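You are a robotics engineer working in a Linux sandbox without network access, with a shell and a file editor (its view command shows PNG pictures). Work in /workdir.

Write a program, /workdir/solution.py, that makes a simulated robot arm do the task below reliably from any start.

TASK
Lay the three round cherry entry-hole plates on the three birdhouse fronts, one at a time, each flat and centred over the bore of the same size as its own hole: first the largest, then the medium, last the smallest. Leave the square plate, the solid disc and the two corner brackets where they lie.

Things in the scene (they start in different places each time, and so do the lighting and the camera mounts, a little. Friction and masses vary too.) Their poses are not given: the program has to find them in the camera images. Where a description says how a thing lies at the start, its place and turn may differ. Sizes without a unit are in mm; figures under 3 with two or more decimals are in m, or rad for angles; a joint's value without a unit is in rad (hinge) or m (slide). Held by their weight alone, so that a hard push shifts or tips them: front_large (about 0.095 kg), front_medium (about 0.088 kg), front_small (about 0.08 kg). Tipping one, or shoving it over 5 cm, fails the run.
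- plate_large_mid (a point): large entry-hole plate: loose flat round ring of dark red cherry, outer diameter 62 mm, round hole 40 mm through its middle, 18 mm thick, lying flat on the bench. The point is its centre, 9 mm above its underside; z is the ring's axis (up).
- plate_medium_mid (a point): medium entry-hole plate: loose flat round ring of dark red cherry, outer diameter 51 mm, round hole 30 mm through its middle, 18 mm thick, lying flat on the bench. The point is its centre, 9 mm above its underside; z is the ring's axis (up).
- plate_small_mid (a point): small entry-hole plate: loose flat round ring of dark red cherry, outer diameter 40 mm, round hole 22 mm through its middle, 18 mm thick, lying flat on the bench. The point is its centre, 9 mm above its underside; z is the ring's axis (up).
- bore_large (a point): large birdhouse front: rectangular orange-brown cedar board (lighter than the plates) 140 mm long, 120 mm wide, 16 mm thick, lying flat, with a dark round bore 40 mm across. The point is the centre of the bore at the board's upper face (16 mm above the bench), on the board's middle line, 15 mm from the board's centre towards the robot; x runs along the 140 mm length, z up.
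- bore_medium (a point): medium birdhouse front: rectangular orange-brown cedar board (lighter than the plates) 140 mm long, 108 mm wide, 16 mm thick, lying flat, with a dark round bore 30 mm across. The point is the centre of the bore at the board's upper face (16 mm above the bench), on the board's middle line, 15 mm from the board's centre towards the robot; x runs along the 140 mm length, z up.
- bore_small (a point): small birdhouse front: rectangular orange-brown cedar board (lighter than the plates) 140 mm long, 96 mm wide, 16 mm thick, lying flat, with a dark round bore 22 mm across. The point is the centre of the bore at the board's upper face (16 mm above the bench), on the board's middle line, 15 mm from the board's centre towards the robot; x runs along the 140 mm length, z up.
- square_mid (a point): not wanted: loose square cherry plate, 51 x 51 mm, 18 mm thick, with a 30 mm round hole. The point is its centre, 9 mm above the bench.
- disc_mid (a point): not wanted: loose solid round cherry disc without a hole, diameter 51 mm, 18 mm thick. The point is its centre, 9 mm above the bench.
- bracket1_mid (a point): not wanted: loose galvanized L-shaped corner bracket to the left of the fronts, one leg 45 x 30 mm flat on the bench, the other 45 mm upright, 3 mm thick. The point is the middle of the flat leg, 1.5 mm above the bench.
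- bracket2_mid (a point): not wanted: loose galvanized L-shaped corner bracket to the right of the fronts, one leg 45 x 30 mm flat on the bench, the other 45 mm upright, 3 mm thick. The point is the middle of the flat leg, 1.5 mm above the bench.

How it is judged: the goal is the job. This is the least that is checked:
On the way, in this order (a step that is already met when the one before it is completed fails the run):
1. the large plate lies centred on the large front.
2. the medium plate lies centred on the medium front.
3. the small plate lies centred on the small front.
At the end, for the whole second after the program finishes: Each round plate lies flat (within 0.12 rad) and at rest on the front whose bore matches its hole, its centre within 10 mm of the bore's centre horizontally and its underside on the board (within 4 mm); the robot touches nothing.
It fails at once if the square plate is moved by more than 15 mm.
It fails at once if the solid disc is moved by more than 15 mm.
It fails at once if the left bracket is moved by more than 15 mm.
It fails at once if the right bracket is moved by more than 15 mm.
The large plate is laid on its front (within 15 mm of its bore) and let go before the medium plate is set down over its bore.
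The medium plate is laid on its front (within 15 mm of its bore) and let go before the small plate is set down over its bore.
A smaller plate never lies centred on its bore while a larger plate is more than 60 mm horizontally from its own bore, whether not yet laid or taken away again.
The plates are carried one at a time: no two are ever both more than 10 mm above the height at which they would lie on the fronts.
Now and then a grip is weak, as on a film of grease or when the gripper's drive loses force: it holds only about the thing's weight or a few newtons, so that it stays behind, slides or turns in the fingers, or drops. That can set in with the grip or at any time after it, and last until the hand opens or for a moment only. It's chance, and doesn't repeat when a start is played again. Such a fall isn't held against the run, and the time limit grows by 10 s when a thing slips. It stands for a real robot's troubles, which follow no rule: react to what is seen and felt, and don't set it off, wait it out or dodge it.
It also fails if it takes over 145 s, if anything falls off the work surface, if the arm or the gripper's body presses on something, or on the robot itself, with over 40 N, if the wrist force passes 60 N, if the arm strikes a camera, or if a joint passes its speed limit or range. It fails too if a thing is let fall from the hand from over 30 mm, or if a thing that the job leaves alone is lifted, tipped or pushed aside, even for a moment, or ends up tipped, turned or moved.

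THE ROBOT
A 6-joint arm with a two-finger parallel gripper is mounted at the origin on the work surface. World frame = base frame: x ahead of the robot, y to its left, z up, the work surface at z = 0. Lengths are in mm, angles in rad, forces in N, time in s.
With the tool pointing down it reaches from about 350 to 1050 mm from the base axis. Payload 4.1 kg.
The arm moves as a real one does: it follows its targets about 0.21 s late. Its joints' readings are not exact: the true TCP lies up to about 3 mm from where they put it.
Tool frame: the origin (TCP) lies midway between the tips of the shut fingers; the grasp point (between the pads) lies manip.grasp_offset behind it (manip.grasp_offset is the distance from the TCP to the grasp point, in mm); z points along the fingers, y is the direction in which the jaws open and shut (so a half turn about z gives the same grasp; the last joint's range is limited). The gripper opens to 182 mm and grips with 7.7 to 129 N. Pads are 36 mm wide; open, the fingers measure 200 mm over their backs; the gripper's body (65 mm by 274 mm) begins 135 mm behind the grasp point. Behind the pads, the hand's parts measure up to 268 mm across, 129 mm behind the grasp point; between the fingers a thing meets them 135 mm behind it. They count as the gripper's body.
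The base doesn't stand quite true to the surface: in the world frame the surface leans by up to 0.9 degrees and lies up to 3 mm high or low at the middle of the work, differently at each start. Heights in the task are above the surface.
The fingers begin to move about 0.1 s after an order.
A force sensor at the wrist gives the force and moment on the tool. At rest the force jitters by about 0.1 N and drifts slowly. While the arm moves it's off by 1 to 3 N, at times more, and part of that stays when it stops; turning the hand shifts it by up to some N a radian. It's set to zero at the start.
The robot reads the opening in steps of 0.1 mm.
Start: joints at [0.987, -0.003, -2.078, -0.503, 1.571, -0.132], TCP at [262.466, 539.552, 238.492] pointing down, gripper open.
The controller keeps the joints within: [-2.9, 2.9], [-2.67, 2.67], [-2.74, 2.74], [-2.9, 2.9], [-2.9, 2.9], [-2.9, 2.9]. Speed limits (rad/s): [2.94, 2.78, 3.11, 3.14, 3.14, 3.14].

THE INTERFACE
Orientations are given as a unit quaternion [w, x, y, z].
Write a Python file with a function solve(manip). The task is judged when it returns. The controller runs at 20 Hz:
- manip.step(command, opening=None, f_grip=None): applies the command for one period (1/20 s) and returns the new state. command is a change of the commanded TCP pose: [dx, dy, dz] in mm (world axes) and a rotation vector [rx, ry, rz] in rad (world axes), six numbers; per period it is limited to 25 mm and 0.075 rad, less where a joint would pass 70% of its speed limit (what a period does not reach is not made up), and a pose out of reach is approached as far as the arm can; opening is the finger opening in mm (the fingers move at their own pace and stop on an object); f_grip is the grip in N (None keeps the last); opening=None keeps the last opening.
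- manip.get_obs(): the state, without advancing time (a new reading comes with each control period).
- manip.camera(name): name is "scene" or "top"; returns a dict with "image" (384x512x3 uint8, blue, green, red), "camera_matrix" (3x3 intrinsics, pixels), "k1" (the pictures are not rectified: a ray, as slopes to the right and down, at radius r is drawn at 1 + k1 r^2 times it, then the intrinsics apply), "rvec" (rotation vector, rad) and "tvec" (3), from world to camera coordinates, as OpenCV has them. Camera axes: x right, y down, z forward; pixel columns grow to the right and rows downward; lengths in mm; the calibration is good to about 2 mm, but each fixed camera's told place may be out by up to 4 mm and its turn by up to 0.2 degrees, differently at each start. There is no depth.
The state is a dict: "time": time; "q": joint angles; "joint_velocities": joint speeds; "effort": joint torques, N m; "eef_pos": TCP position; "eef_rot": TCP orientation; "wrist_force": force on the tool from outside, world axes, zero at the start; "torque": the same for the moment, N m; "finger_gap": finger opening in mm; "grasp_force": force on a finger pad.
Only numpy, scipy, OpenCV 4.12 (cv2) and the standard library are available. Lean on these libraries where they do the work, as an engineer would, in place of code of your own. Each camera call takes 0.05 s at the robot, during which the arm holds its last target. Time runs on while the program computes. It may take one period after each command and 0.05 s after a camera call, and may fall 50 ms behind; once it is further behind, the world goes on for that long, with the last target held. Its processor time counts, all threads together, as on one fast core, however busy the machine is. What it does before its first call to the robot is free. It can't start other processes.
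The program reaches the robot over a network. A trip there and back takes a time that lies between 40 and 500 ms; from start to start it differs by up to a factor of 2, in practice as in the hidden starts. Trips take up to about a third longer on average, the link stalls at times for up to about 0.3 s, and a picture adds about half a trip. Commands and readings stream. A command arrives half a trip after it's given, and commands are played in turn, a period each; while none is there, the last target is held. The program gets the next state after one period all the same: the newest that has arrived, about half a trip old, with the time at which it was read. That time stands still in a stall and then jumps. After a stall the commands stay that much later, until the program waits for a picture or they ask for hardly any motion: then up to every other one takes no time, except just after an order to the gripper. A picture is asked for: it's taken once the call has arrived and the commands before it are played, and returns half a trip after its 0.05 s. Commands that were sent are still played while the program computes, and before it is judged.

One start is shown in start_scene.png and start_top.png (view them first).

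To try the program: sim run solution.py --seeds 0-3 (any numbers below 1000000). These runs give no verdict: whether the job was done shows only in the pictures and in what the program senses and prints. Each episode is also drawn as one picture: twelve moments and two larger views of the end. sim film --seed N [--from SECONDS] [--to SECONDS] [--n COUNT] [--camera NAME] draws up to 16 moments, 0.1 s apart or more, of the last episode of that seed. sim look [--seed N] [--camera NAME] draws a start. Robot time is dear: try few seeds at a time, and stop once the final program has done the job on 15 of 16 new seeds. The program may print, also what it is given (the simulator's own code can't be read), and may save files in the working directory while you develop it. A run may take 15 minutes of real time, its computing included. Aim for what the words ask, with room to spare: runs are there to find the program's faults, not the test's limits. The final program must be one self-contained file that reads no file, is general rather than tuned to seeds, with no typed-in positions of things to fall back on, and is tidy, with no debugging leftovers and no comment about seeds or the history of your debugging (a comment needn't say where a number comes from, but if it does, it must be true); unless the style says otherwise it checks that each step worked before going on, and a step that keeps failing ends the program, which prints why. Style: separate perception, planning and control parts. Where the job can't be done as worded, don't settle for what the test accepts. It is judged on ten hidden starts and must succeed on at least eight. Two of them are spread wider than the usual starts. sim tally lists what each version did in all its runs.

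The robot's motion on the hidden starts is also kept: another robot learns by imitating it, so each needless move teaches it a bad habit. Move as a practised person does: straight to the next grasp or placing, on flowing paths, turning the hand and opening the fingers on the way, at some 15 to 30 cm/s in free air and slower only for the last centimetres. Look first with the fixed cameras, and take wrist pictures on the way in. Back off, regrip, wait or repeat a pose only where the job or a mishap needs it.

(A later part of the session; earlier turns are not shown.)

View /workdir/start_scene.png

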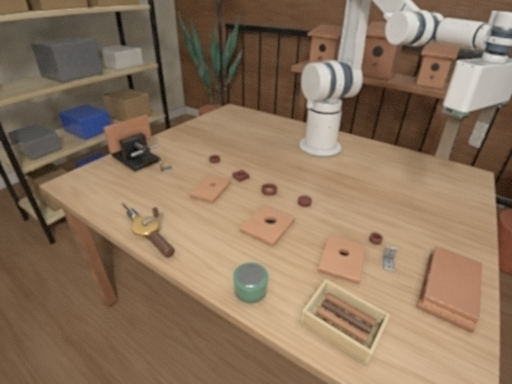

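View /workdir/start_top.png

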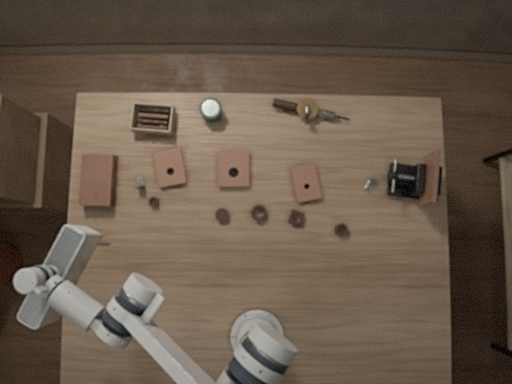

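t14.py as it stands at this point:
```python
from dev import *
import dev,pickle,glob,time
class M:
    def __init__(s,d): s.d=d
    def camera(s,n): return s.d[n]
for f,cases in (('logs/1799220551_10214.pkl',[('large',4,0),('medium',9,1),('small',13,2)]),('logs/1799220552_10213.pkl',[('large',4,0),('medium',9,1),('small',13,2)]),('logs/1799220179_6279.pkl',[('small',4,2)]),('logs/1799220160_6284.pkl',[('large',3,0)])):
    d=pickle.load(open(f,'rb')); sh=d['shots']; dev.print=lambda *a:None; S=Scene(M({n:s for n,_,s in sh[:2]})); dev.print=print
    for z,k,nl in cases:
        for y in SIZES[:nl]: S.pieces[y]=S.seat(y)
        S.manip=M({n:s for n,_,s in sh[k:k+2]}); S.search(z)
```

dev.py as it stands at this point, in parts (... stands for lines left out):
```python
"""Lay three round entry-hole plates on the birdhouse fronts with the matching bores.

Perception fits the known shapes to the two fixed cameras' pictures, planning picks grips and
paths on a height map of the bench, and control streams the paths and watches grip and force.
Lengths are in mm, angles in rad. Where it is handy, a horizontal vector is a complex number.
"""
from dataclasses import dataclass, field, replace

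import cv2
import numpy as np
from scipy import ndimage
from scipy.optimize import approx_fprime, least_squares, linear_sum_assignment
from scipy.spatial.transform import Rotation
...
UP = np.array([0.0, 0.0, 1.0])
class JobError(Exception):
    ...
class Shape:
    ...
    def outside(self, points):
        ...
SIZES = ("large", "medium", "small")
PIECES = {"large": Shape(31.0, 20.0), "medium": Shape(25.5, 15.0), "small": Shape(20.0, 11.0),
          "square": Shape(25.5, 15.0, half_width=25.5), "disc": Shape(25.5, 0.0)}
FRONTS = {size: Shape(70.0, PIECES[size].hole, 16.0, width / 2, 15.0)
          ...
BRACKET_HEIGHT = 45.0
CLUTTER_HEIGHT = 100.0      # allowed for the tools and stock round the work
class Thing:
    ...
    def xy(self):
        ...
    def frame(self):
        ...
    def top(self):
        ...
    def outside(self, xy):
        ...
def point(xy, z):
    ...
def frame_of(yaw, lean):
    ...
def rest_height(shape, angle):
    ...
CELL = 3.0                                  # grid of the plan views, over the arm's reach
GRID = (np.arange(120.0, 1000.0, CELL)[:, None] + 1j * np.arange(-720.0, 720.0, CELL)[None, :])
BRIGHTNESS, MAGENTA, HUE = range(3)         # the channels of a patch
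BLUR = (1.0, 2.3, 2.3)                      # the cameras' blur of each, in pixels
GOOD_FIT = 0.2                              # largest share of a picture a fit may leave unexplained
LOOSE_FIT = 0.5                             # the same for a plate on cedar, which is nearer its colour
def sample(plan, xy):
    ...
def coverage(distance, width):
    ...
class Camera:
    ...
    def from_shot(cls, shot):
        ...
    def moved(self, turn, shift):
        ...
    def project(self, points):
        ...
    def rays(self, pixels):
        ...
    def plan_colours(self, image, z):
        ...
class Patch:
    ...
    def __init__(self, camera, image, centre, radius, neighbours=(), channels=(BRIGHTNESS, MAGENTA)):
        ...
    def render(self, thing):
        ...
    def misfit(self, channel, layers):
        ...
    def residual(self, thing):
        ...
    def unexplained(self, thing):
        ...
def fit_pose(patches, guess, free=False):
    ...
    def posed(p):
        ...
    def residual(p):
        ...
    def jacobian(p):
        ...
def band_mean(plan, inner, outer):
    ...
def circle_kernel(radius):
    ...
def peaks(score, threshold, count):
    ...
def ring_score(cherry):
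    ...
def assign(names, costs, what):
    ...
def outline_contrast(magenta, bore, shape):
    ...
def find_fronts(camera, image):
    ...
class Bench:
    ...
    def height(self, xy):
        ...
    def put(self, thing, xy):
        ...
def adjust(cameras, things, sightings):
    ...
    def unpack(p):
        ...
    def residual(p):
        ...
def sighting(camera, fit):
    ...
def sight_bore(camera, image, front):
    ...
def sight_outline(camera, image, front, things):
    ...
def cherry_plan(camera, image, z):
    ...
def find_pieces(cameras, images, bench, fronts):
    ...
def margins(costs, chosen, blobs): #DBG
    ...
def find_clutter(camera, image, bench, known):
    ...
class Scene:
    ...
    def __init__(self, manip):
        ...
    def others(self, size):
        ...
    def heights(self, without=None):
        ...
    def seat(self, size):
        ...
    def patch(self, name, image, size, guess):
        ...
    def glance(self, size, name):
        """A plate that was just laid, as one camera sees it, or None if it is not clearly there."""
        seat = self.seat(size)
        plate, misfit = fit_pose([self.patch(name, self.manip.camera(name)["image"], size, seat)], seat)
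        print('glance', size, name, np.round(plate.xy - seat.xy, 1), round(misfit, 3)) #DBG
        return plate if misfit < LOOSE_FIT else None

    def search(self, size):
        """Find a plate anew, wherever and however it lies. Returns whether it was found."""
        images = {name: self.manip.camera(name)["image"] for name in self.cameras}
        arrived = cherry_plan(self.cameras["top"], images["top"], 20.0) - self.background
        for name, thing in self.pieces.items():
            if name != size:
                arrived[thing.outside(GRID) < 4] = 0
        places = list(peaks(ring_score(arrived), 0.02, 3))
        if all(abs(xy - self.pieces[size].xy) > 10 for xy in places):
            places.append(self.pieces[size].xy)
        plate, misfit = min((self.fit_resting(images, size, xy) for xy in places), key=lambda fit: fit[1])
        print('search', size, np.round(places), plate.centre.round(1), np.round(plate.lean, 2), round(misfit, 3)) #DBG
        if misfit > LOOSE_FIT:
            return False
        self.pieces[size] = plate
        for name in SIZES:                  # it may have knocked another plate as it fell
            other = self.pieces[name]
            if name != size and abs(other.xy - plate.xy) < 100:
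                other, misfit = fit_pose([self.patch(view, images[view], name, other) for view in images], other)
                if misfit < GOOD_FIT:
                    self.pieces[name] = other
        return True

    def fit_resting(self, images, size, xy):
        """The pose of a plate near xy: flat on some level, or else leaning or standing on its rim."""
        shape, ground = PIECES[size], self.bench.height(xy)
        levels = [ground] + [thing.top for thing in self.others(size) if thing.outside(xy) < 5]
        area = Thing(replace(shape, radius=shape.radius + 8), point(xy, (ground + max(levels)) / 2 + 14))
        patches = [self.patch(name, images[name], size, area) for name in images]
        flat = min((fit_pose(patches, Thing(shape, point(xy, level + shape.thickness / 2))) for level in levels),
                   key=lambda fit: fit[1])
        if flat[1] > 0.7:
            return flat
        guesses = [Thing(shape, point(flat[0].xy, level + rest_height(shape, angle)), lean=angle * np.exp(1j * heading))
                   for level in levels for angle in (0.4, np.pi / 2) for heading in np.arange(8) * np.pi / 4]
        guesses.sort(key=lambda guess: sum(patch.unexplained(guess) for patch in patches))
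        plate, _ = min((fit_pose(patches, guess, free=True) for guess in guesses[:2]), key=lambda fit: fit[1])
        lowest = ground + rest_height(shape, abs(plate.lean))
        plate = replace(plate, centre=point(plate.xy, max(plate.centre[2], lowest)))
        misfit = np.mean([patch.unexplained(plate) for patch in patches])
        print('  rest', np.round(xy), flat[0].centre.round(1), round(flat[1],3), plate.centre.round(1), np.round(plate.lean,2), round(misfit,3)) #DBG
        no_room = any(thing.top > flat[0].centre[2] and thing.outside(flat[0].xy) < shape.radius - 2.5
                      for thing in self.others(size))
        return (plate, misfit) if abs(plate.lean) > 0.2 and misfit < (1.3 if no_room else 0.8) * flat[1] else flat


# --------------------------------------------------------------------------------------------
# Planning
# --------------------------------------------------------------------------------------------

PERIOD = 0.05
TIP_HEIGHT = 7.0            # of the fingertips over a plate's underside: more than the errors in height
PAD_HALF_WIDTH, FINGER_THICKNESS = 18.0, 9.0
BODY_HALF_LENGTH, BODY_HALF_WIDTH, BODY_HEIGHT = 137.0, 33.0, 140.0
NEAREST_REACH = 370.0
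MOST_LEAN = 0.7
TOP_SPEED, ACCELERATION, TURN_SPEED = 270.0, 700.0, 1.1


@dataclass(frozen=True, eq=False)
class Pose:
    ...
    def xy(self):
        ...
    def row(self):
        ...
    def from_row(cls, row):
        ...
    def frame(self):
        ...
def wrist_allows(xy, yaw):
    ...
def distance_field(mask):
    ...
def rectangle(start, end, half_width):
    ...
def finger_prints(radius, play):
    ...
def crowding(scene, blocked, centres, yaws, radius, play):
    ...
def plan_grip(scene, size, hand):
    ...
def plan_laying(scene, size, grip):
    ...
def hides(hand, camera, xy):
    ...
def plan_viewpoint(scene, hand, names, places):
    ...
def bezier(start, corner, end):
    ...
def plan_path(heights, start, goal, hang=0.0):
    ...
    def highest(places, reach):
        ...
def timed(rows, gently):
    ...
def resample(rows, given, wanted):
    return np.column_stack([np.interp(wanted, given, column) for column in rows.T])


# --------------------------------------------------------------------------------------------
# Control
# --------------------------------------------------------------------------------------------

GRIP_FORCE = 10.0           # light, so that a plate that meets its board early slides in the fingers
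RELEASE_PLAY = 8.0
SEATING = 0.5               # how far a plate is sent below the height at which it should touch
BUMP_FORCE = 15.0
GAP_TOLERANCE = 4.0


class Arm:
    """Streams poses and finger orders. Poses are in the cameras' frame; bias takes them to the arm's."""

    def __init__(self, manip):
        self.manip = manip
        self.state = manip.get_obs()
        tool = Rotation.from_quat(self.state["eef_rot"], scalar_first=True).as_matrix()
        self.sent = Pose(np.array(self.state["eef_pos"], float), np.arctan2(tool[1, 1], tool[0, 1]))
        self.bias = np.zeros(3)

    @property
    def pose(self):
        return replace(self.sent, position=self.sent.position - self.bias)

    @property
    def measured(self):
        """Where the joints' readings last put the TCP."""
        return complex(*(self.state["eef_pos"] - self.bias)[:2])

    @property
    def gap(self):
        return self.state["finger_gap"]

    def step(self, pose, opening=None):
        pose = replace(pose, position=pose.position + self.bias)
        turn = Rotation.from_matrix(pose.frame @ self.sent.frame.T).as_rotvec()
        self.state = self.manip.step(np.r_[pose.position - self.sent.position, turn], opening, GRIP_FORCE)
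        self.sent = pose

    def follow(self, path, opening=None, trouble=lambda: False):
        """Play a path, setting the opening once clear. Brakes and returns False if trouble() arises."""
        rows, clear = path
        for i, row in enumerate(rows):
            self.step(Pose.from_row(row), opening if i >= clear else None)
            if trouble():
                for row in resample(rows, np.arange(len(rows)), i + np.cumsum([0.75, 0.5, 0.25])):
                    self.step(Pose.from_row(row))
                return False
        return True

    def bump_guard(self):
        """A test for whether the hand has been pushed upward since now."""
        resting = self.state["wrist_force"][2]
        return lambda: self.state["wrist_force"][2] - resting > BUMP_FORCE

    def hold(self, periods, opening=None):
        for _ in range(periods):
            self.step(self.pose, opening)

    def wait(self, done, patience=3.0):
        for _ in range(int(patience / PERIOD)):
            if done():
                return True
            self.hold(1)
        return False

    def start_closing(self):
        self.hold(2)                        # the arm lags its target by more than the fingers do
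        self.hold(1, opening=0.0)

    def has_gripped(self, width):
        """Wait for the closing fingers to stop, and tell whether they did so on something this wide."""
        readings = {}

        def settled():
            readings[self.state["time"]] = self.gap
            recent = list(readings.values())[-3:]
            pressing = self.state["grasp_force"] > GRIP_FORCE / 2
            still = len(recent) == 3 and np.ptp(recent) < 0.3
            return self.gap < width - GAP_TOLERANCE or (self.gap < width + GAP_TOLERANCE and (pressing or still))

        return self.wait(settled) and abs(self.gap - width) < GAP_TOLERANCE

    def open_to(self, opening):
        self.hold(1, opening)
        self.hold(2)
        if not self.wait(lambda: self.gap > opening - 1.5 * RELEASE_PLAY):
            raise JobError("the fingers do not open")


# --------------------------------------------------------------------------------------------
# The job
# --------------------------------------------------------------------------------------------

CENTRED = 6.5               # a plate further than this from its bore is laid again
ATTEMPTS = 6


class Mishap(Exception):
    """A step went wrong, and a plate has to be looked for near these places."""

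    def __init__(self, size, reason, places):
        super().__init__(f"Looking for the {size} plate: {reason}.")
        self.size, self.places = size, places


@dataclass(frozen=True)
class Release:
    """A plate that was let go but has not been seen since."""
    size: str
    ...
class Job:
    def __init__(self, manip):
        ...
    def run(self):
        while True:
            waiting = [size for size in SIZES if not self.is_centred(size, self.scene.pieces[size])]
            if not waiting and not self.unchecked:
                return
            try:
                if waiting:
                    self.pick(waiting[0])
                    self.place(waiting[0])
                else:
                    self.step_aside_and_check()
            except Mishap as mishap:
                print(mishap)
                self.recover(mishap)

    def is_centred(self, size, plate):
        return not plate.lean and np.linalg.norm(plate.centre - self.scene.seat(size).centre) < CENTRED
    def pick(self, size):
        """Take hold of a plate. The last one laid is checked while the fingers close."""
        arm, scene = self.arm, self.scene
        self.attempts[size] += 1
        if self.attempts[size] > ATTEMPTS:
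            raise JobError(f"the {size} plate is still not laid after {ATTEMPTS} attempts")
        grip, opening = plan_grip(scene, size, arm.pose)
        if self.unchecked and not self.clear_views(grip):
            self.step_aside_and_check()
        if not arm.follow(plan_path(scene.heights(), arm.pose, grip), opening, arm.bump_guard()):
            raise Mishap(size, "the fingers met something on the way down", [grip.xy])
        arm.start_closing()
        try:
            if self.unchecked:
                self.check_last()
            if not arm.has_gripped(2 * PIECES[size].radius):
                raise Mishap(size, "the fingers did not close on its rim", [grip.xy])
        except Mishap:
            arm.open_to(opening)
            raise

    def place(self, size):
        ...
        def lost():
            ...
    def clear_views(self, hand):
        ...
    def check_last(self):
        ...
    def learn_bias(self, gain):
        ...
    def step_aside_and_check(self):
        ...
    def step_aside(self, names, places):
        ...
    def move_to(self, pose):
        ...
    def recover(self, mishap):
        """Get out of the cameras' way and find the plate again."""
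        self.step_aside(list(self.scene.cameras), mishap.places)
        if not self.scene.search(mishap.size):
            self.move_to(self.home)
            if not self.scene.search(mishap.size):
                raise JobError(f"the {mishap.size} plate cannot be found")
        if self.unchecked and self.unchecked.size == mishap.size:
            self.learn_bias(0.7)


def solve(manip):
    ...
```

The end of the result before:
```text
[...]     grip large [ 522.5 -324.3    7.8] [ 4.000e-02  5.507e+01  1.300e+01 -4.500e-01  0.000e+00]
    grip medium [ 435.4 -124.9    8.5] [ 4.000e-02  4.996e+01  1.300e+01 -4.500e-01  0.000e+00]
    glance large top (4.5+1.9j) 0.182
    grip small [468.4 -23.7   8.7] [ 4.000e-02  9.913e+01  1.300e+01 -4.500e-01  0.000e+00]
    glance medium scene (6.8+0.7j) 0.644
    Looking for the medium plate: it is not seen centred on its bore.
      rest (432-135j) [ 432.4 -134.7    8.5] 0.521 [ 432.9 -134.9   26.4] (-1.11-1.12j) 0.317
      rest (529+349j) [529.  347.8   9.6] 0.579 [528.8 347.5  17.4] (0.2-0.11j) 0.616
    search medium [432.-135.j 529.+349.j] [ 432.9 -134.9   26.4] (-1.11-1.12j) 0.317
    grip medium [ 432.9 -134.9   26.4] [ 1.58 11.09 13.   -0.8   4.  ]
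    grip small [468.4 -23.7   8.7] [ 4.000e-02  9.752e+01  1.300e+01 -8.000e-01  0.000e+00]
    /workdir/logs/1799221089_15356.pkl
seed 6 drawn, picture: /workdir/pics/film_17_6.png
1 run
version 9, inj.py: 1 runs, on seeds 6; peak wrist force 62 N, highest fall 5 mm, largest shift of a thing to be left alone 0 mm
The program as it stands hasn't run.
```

```bash
cd /workdir; sim film --seed 6 --from 21 --to 29.3 --n 16 --camera scene; cp pics/part_*_6.png /tmp/; ls -t pics | head -2; cp pics/$(ls -t pics | head -1) pics/a.png
```

View /workdir/pics/a.png

View /workdir/pics/film_17_6.png

```text
picture: /workdir/pics/part_1_6.png
part_1_6.png
film_17_6.png
```

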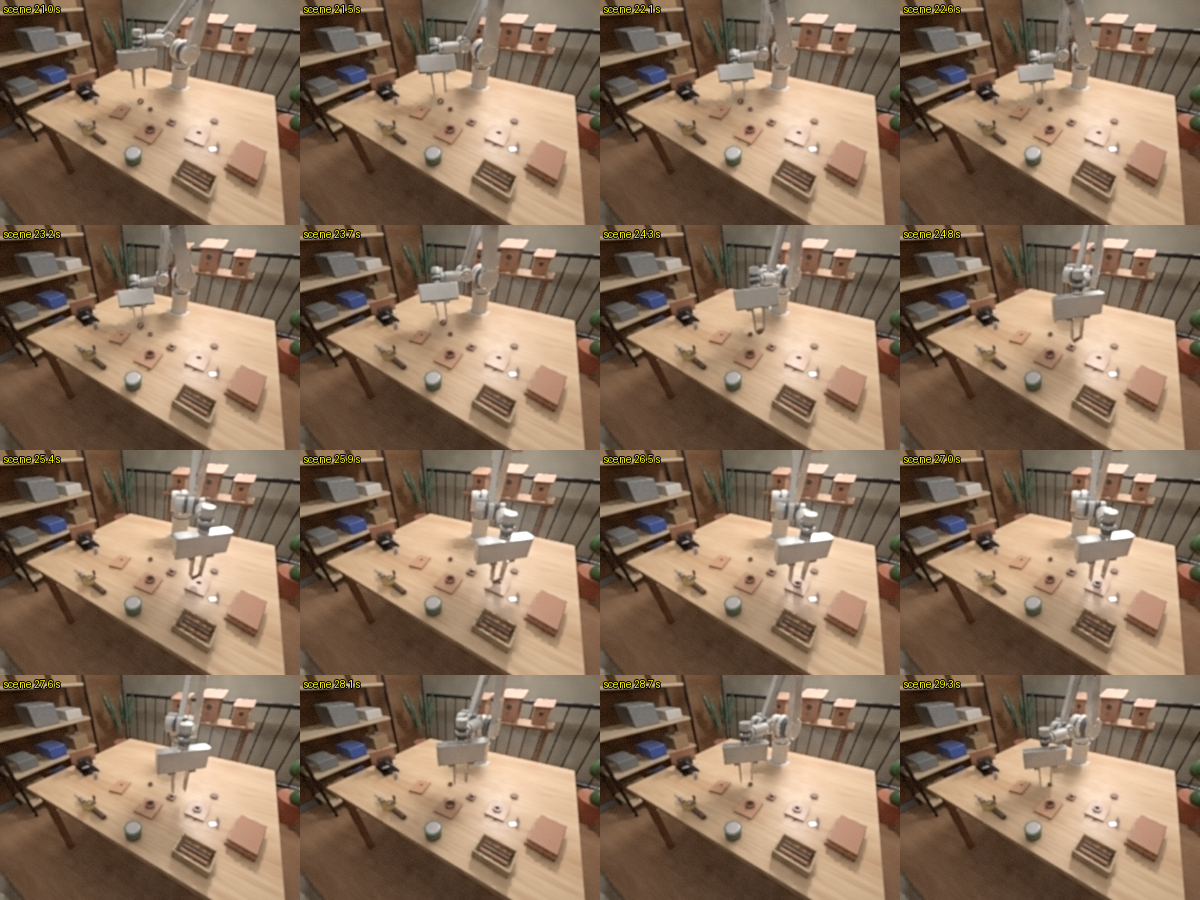

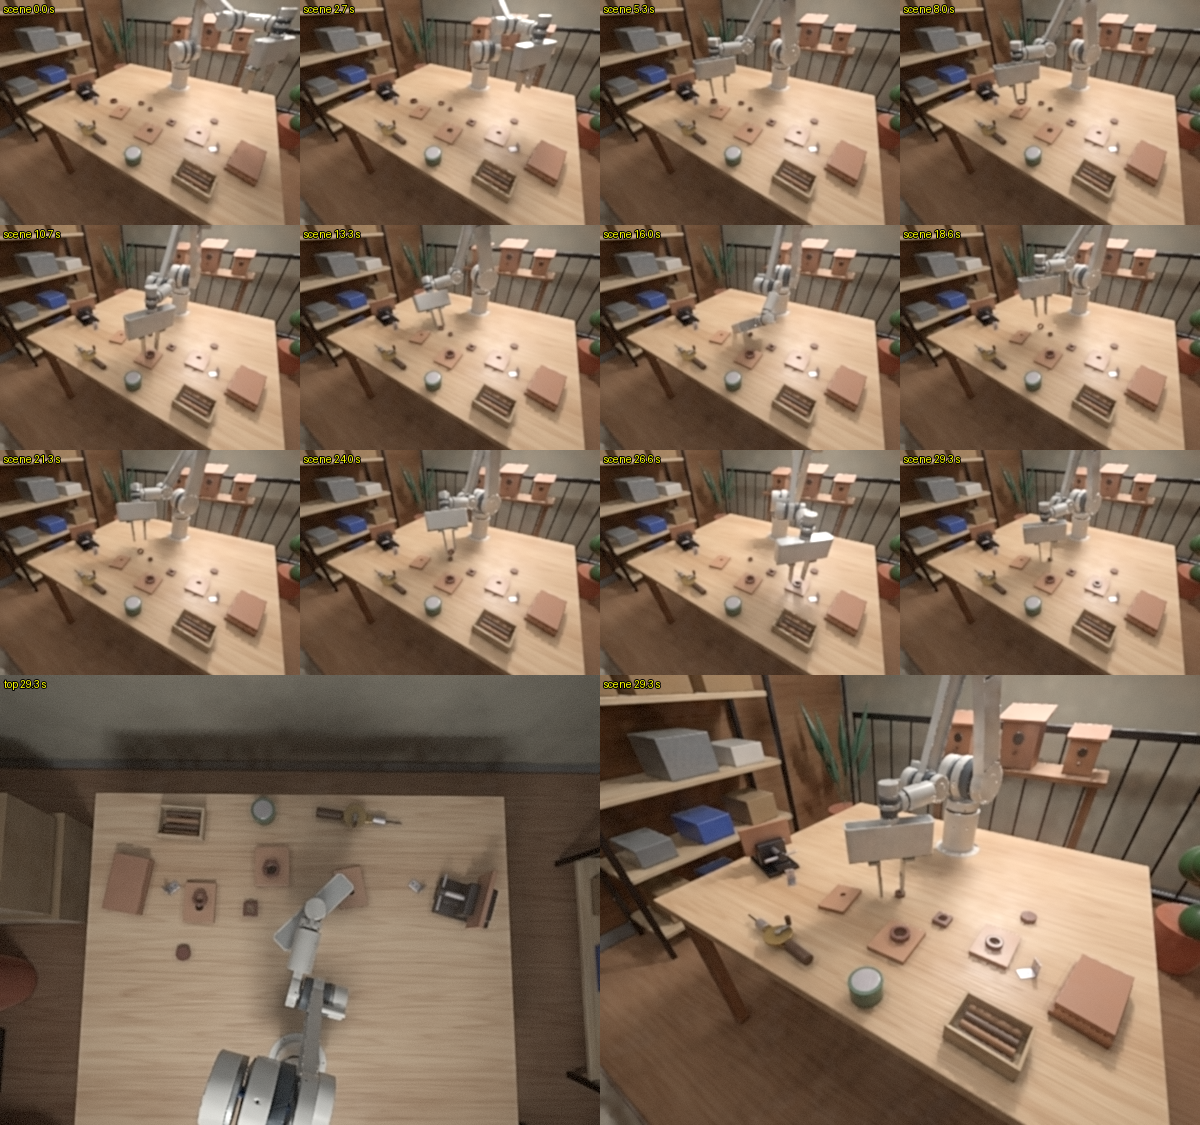

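```bash
cd /workdir; python3 - <<'E'
s=open('dev.py').read()
def rep(a,b):
    global s
    assert s.count(a)==1,(a,s.count(a)); s=s.replace(a,b)
a=s.index("    def search(self, size):"); b=s.index("    def fit_resting")
s=s[:a]+'''    def search(self, sizes):
        """Find plates anew, wherever and however they lie. Returns whether all were found."""
        images = {name: self.manip.camera(name)["image"] for name in self.cameras}
        found = [self.locate(images, size) for size in sizes]
        for size in SIZES:                  # a falling plate may have knocked another
            plate = self.pieces[size]
            if size not in sizes and any(abs(plate.xy - self.pieces[lost].xy) < 150 for lost in sizes):
                plate, misfit = fit_pose([self.patch(name, images[name], size, plate) for name in images], plate)
                if misfit < GOOD_FIT:
                    self.pieces[size] = plate
        return all(found)

    def locate(self, images, size):
        """Look for a plate where it last was, then wherever cherry has newly come to lie."""
        last = self.pieces[size].xy
        plate, misfit = self.fit_resting(images, size, last)
        if misfit > GOOD_FIT or abs(plate.xy - last) > 6:
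            arrived = cherry_plan(self.cameras["top"], images["top"], 20.0) - self.background
            for name, thing in self.pieces.items():
                if name != size:
                    arrived[thing.outside(GRID) < 4] = 0
            fits = [self.fit_resting(images, size, xy) for xy in peaks(ring_score(arrived), 0.02, 3)]
            plate, misfit = min([(plate, misfit)] + fits, key=lambda fit: fit[1])
        print('search', size, plate.centre.round(1), np.round(plate.lean, 2), round(misfit, 3)) #DBG
        if misfit < LOOSE_FIT:
            self.pieces[size] = plate
        return misfit < LOOSE_FIT

'''+s[b:]
rep('''    """A step went wrong, and a plate has to be looked for near these places."""

    def __init__(self, size, reason, places):
        super().__init__(f"Looking for the {size} plate: {reason}.")
        self.size, self.places = size, places
''','''    """A step went wrong, and plates have to be looked for near these places."""

    def __init__(self, size, reason, places):
        super().__init__(f"Looking for the {size} plate: {reason}.")
        self.sizes, self.places = [size], places
''')
rep('''        except Mishap:
            arm.open_to(opening)
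''','''        except Mishap as mishap:
            arm.open_to(opening)
            if size not in mishap.sizes:    # the fingers may have moved this one as well
                mishap.sizes.insert(0, size)
                mishap.places.append(grip.xy)
''')
rep('''        """Get out of the cameras' way and find the plate again."""''','''        """Get out of the cameras' way and find the plates again."""''')
rep('''        if not self.scene.search(mishap.size):
            self.move_to(self.home)
            if not self.scene.search(mishap.size):
                raise JobError(f"the {mishap.size} plate cannot be found")
        if self.unchecked and self.unchecked.size == mishap.size:''','''        if not self.scene.search(mishap.sizes):
            self.move_to(self.home)
            if not self.scene.search(mishap.sizes):
                raise JobError(f"the {' or the '.join(mishap.sizes)} plate cannot be found")
        if self.unchecked and self.unchecked.size in mishap.sizes:''')
rep("BODY_HALF_LENGTH, BODY_HALF_WIDTH, BODY_HEIGHT = 137.0, 33.0, 140.0","BODY_HALF_LENGTH, BODY_HALF_WIDTH = 137.0, 33.0")
rep("dataclass, field, replace","dataclass, replace")
open('dev.py','w').write(s)
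E
sed -i 's/S.search(z)/S.search([z])/' t14.py; OMP_NUM_THREADS=1 python3 t14.py | grep search
cat > t15.py <<'E'
from dev import *
import dev,pickle,glob
d=pickle.load(open('data/s4_1250.pkl','rb')); cam=Camera.from_shot(d['top'][0]); cam=replace(cam,origin=np.array([375,0,1477.]))
out=[];msgs=[]
dev.print=lambda *a:msgs.append(a)
for f in sorted(glob.glob('looks/top*')):
    im=cv2.imread(f); msgs.clear(); vis=cv2.resize(im[100:270,90:420],None,fx=1.5,fy=1.5,interpolation=cv2.INTER_CUBIC)
    px=lambda xy,z=15:tuple(((cam.project(point(xy,z))[0]-[90,100]+.5)*1.5).astype(int).tolist())
    try:
        fr=find_fronts(cam,im); fr={s:fr[s] for s in SIZES}; P=find_pieces({'top':cam},{'top':im},Bench(),list(fr.values()))
        S=Scene.__new__(Scene); S.bench=Bench(); S.fronts=fr; S.pieces={k:v['top'][0] for k,v in P.items()}; S.clutter=find_clutter(cam,im,S.bench,list(fr.values())+list(S.pieces.values()))
        for k,t in list(fr.items())+list(S.pieces.items()): cv2.putText(vis,{'square':'Q'}.get(k,k[0].upper()),px(t.xy+35),0,.45,(255,0,0))
        h=Pose(np.array([262,540,238.]),-.45);G=[];Z=[]
        for s in SIZES:
            g,o=plan_grip(S,s,h); l=plan_laying(S,s,g); G.append(msgs[-1][-1]); p,_=plan_path(S.heights(s),g,l,7); Z.append((int(p[:,2].max()),round(float(l.yaw-g.yaw),1)))
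            for q in g.xy+finger_prints(PIECES[s].radius,o/2-PIECES[s].radius)*np.exp(1j*g.yaw): cv2.circle(vis,px(q),0,(0,255,0))
            h=l;S.pieces[s]=S.seat(s)
        m=[a for a in msgs if a[0]=='margins'][0][1]; C=np.array(msgs[0][1]); i,j=linear_sum_assignment(C)
        print(f[-7:-4],'front worst',C[i,j].max(),'margin',min(v[1] for v in m.values()),'fit',round(max(v['top'][1] for v in P.values()),2),'room',[float(g[1]) for g in G if g[1]<14],[(float(g[2]),float(g[4])) for g in G if g[2]<13 or g[4]],Z)
    except JobError as e: print(f,e,msgs)
    out.append(vis)
for k in (0,1): cv2.imwrite('pics/%s.png'%'ab'[k],np.vstack([np.hstack(out[i:i+4]) for i in range(20*k,20*k+20,4)]))
E
OMP_NUM_THREADS=1 python3 t15.py
```

View /workdir/pics/a.png

View /workdir/pics/b.png

```text
search large [ 557.  -317.1   20.8] (-0.32+0.11j) 0.096
search medium [594.  332.8  26.5] 0j 0.253
search small [582.6  47.3   9.4] 0j 0.067
search large [ 574.7 -215.    19.5] (-0.43-0.04j) 0.13
search medium [536.5  24.9  25. ] 0j 0.126
search small [571.3 234.6  10.3] 0j 0.116
search small [413.8  52.5   8.4] 0j 0.116
search large [ 558.6 -117.    23.7] 0j 0.174
100 front worst -0.43 margin 0.49 fit 0.12 room [] [] [(69, 0.0), (69, 0.0), (69, 0.0)]
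101 front worst -0.39 margin 0.37 fit 0.11 room [] [] [(69, 0.0), (69, 0.0), (69, 0.0)]
102 front worst -0.4 margin 0.39 fit 0.15 room [] [] [(69, 0.0), (69, 0.0), (69, 0.0)]
103 front worst -0.46 margin 0.25 fit 0.19 room [] [] [(69, 0.0), (69, 0.0), (69, 0.5)]
104 front worst -0.52 margin 0.77 fit 0.11 room [] [] [(69, 0.0), (69, 0.0), (69, 0.0)]
105 front worst -0.24 margin 0.54 fit 0.13 room [] [] [(69, 0.0), (69, 0.0), (69, 0.0)]
106 front worst -0.29 margin 1.05 fit 0.1 room [] [] [(69, 0.0), (69, 0.0), (69, 0.0)]
107 front worst -0.34 margin 0.44 fit 0.14 room [] [] [(69, 0.0), (69, 0.0), (69, -0.8)]
108 front worst -0.51 margin 0.49 fit 0.16 room [] [] [(69, 0.0), (69, 0.0), (69, 0.0)]
109 front worst -0.43 margin 0.61 fit 0.1 room [] [] [(69, 0.0), (69, 0.0), (69, -0.2)]
110 front worst -0.28 margin 0.38 fit 0.13 room [] [] [(69, 0.0), (69, 0.0), (69, 0.0)]
111 front worst -0.37 margin 0.85 fit 0.13 room [] [] [(69, -0.2), (69, 0.0), (69, -0.2)]
112 front worst -0.23 margin 0.48 fit 0.17 room [] [] [(69, 0.0), (69, 0.0), (69, 0.0)]
113 front worst -0.46 margin 0.53 fit 0.16 room [] [] [(69, 0.0), (69, 0.0), (69, 0.0)]
114 front worst -0.44 margin 0.63 fit 0.17 room [] [] [(69, 0.0), (69, 0.0), (69, 0.0)]
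115 front worst -0.43 margin 0.61 fit 0.14 room [] [] [(69, 0.0), (69, 0.0), (69, 0.0)]
116 front worst -0.33 margin 0.52 fit 0.1 room [] [] [(69, 0.0), (69, 0.0), (69, 0.0)]
117 front worst -0.35 margin 0.7 fit 0.17 room [] [] [(69, 0.0), (69, 0.0), (69, 0.0)]
118 front worst -0.49 margin 0.87 fit 0.14 room [13.57] [] [(69, 0.0), (69, 0.0), (69, 0.0)]
119 front worst -0.44 margin 0.76 fit 0.16 room [] [] [(69, 0.0), (69, 0.0), (69, 0.0)]
120 front worst -0.45 margin 0.47 fit 0.11 room [] [] [(69, 0.0), (69, 0.0), (69, 0.0)]
121 front worst -0.3 margin 0.51 fit 0.15 room [] [] [(69, 0.0), (69, 0.0), (69, 0.0)]
122 front worst -0.22 margin 0.49 fit 0.15 room [] [] [(69, 0.0), (69, 0.0), (69, -0.4)]
123 front worst -0.38 margin 0.65 fit 0.15 room [] [] [(69, -0.3), (69, 0.0), (69, 0.0)]
124 front worst -0.41 margin 0.46 fit 0.14 room [] [] [(69, 0.0), (69, 0.0), (69, 0.0)]
125 front worst -0.33 margin 0.48 fit 0.12 room [] [] [(69, 0.0), (69, 0.0), (69, 0.0)]
126 front worst -0.44 margin 0.7 fit 0.13 room [] [] [(69, 0.0), (69, 0.0), (69, 0.0)]
127 front worst -0.29 margin 0.8 fit 0.14 room [] [] [(69, 0.0), (69, 0.0), (69, 0.0)]
128 front worst -0.49 margin 0.33 fit 0.13 room [] [] [(69, 0.0), (69, 0.0), (69, 0.0)]
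129 front worst -0.54 margin 0.67 fit 0.12 room [] [] [(69, 0.0), (69, 0.0), (69, 0.0)]
130 front worst -0.34 margin 0.62 fit 0.12 room [] [] [(69, 0.0), (69, -0.4), (69, 0.0)]
131 front worst -0.26 margin 0.73 fit 0.13 room [] [] [(69, 0.0), (69, 0.0), (80, 0.0)]
132 front worst -0.54 margin 0.71 fit 0.12 room [] [] [(69, 0.0), (69, 0.0), (69, 0.0)]
133 front worst -0.4 margin 0.44 fit 0.15 room [] [] [(69, 0.0), (69, -0.1), (69, -0.1)]
134 front worst -0.26 margin 0.77 fit 0.15 room [] [] [(69, 0.0), (69, 0.0), (69, 0.0)]
135 front worst -0.24 margin 0.67 fit 0.12 room [] [] [(69, 0.0), (69, 0.0), (69, 0.0)]
136 front worst -0.49 margin 0.44 fit 0.12 room [] [] [(69, 0.0), (69, 0.0), (69, 0.0)]
137 front worst -0.35 margin 0.61 fit 0.17 room [] [] [(69, 0.0), (69, 0.0), (69, 0.0)]
138 front worst -0.4 margin 0.34 fit 0.15 room [] [] [(69, 0.0), (69, 0.0), (69, 0.0)]
139 front worst -0.31 margin 0.68 fit 0.15 room [12.94] [] [(69, 0.0), (69, 0.0), (69, 0.0)]
```

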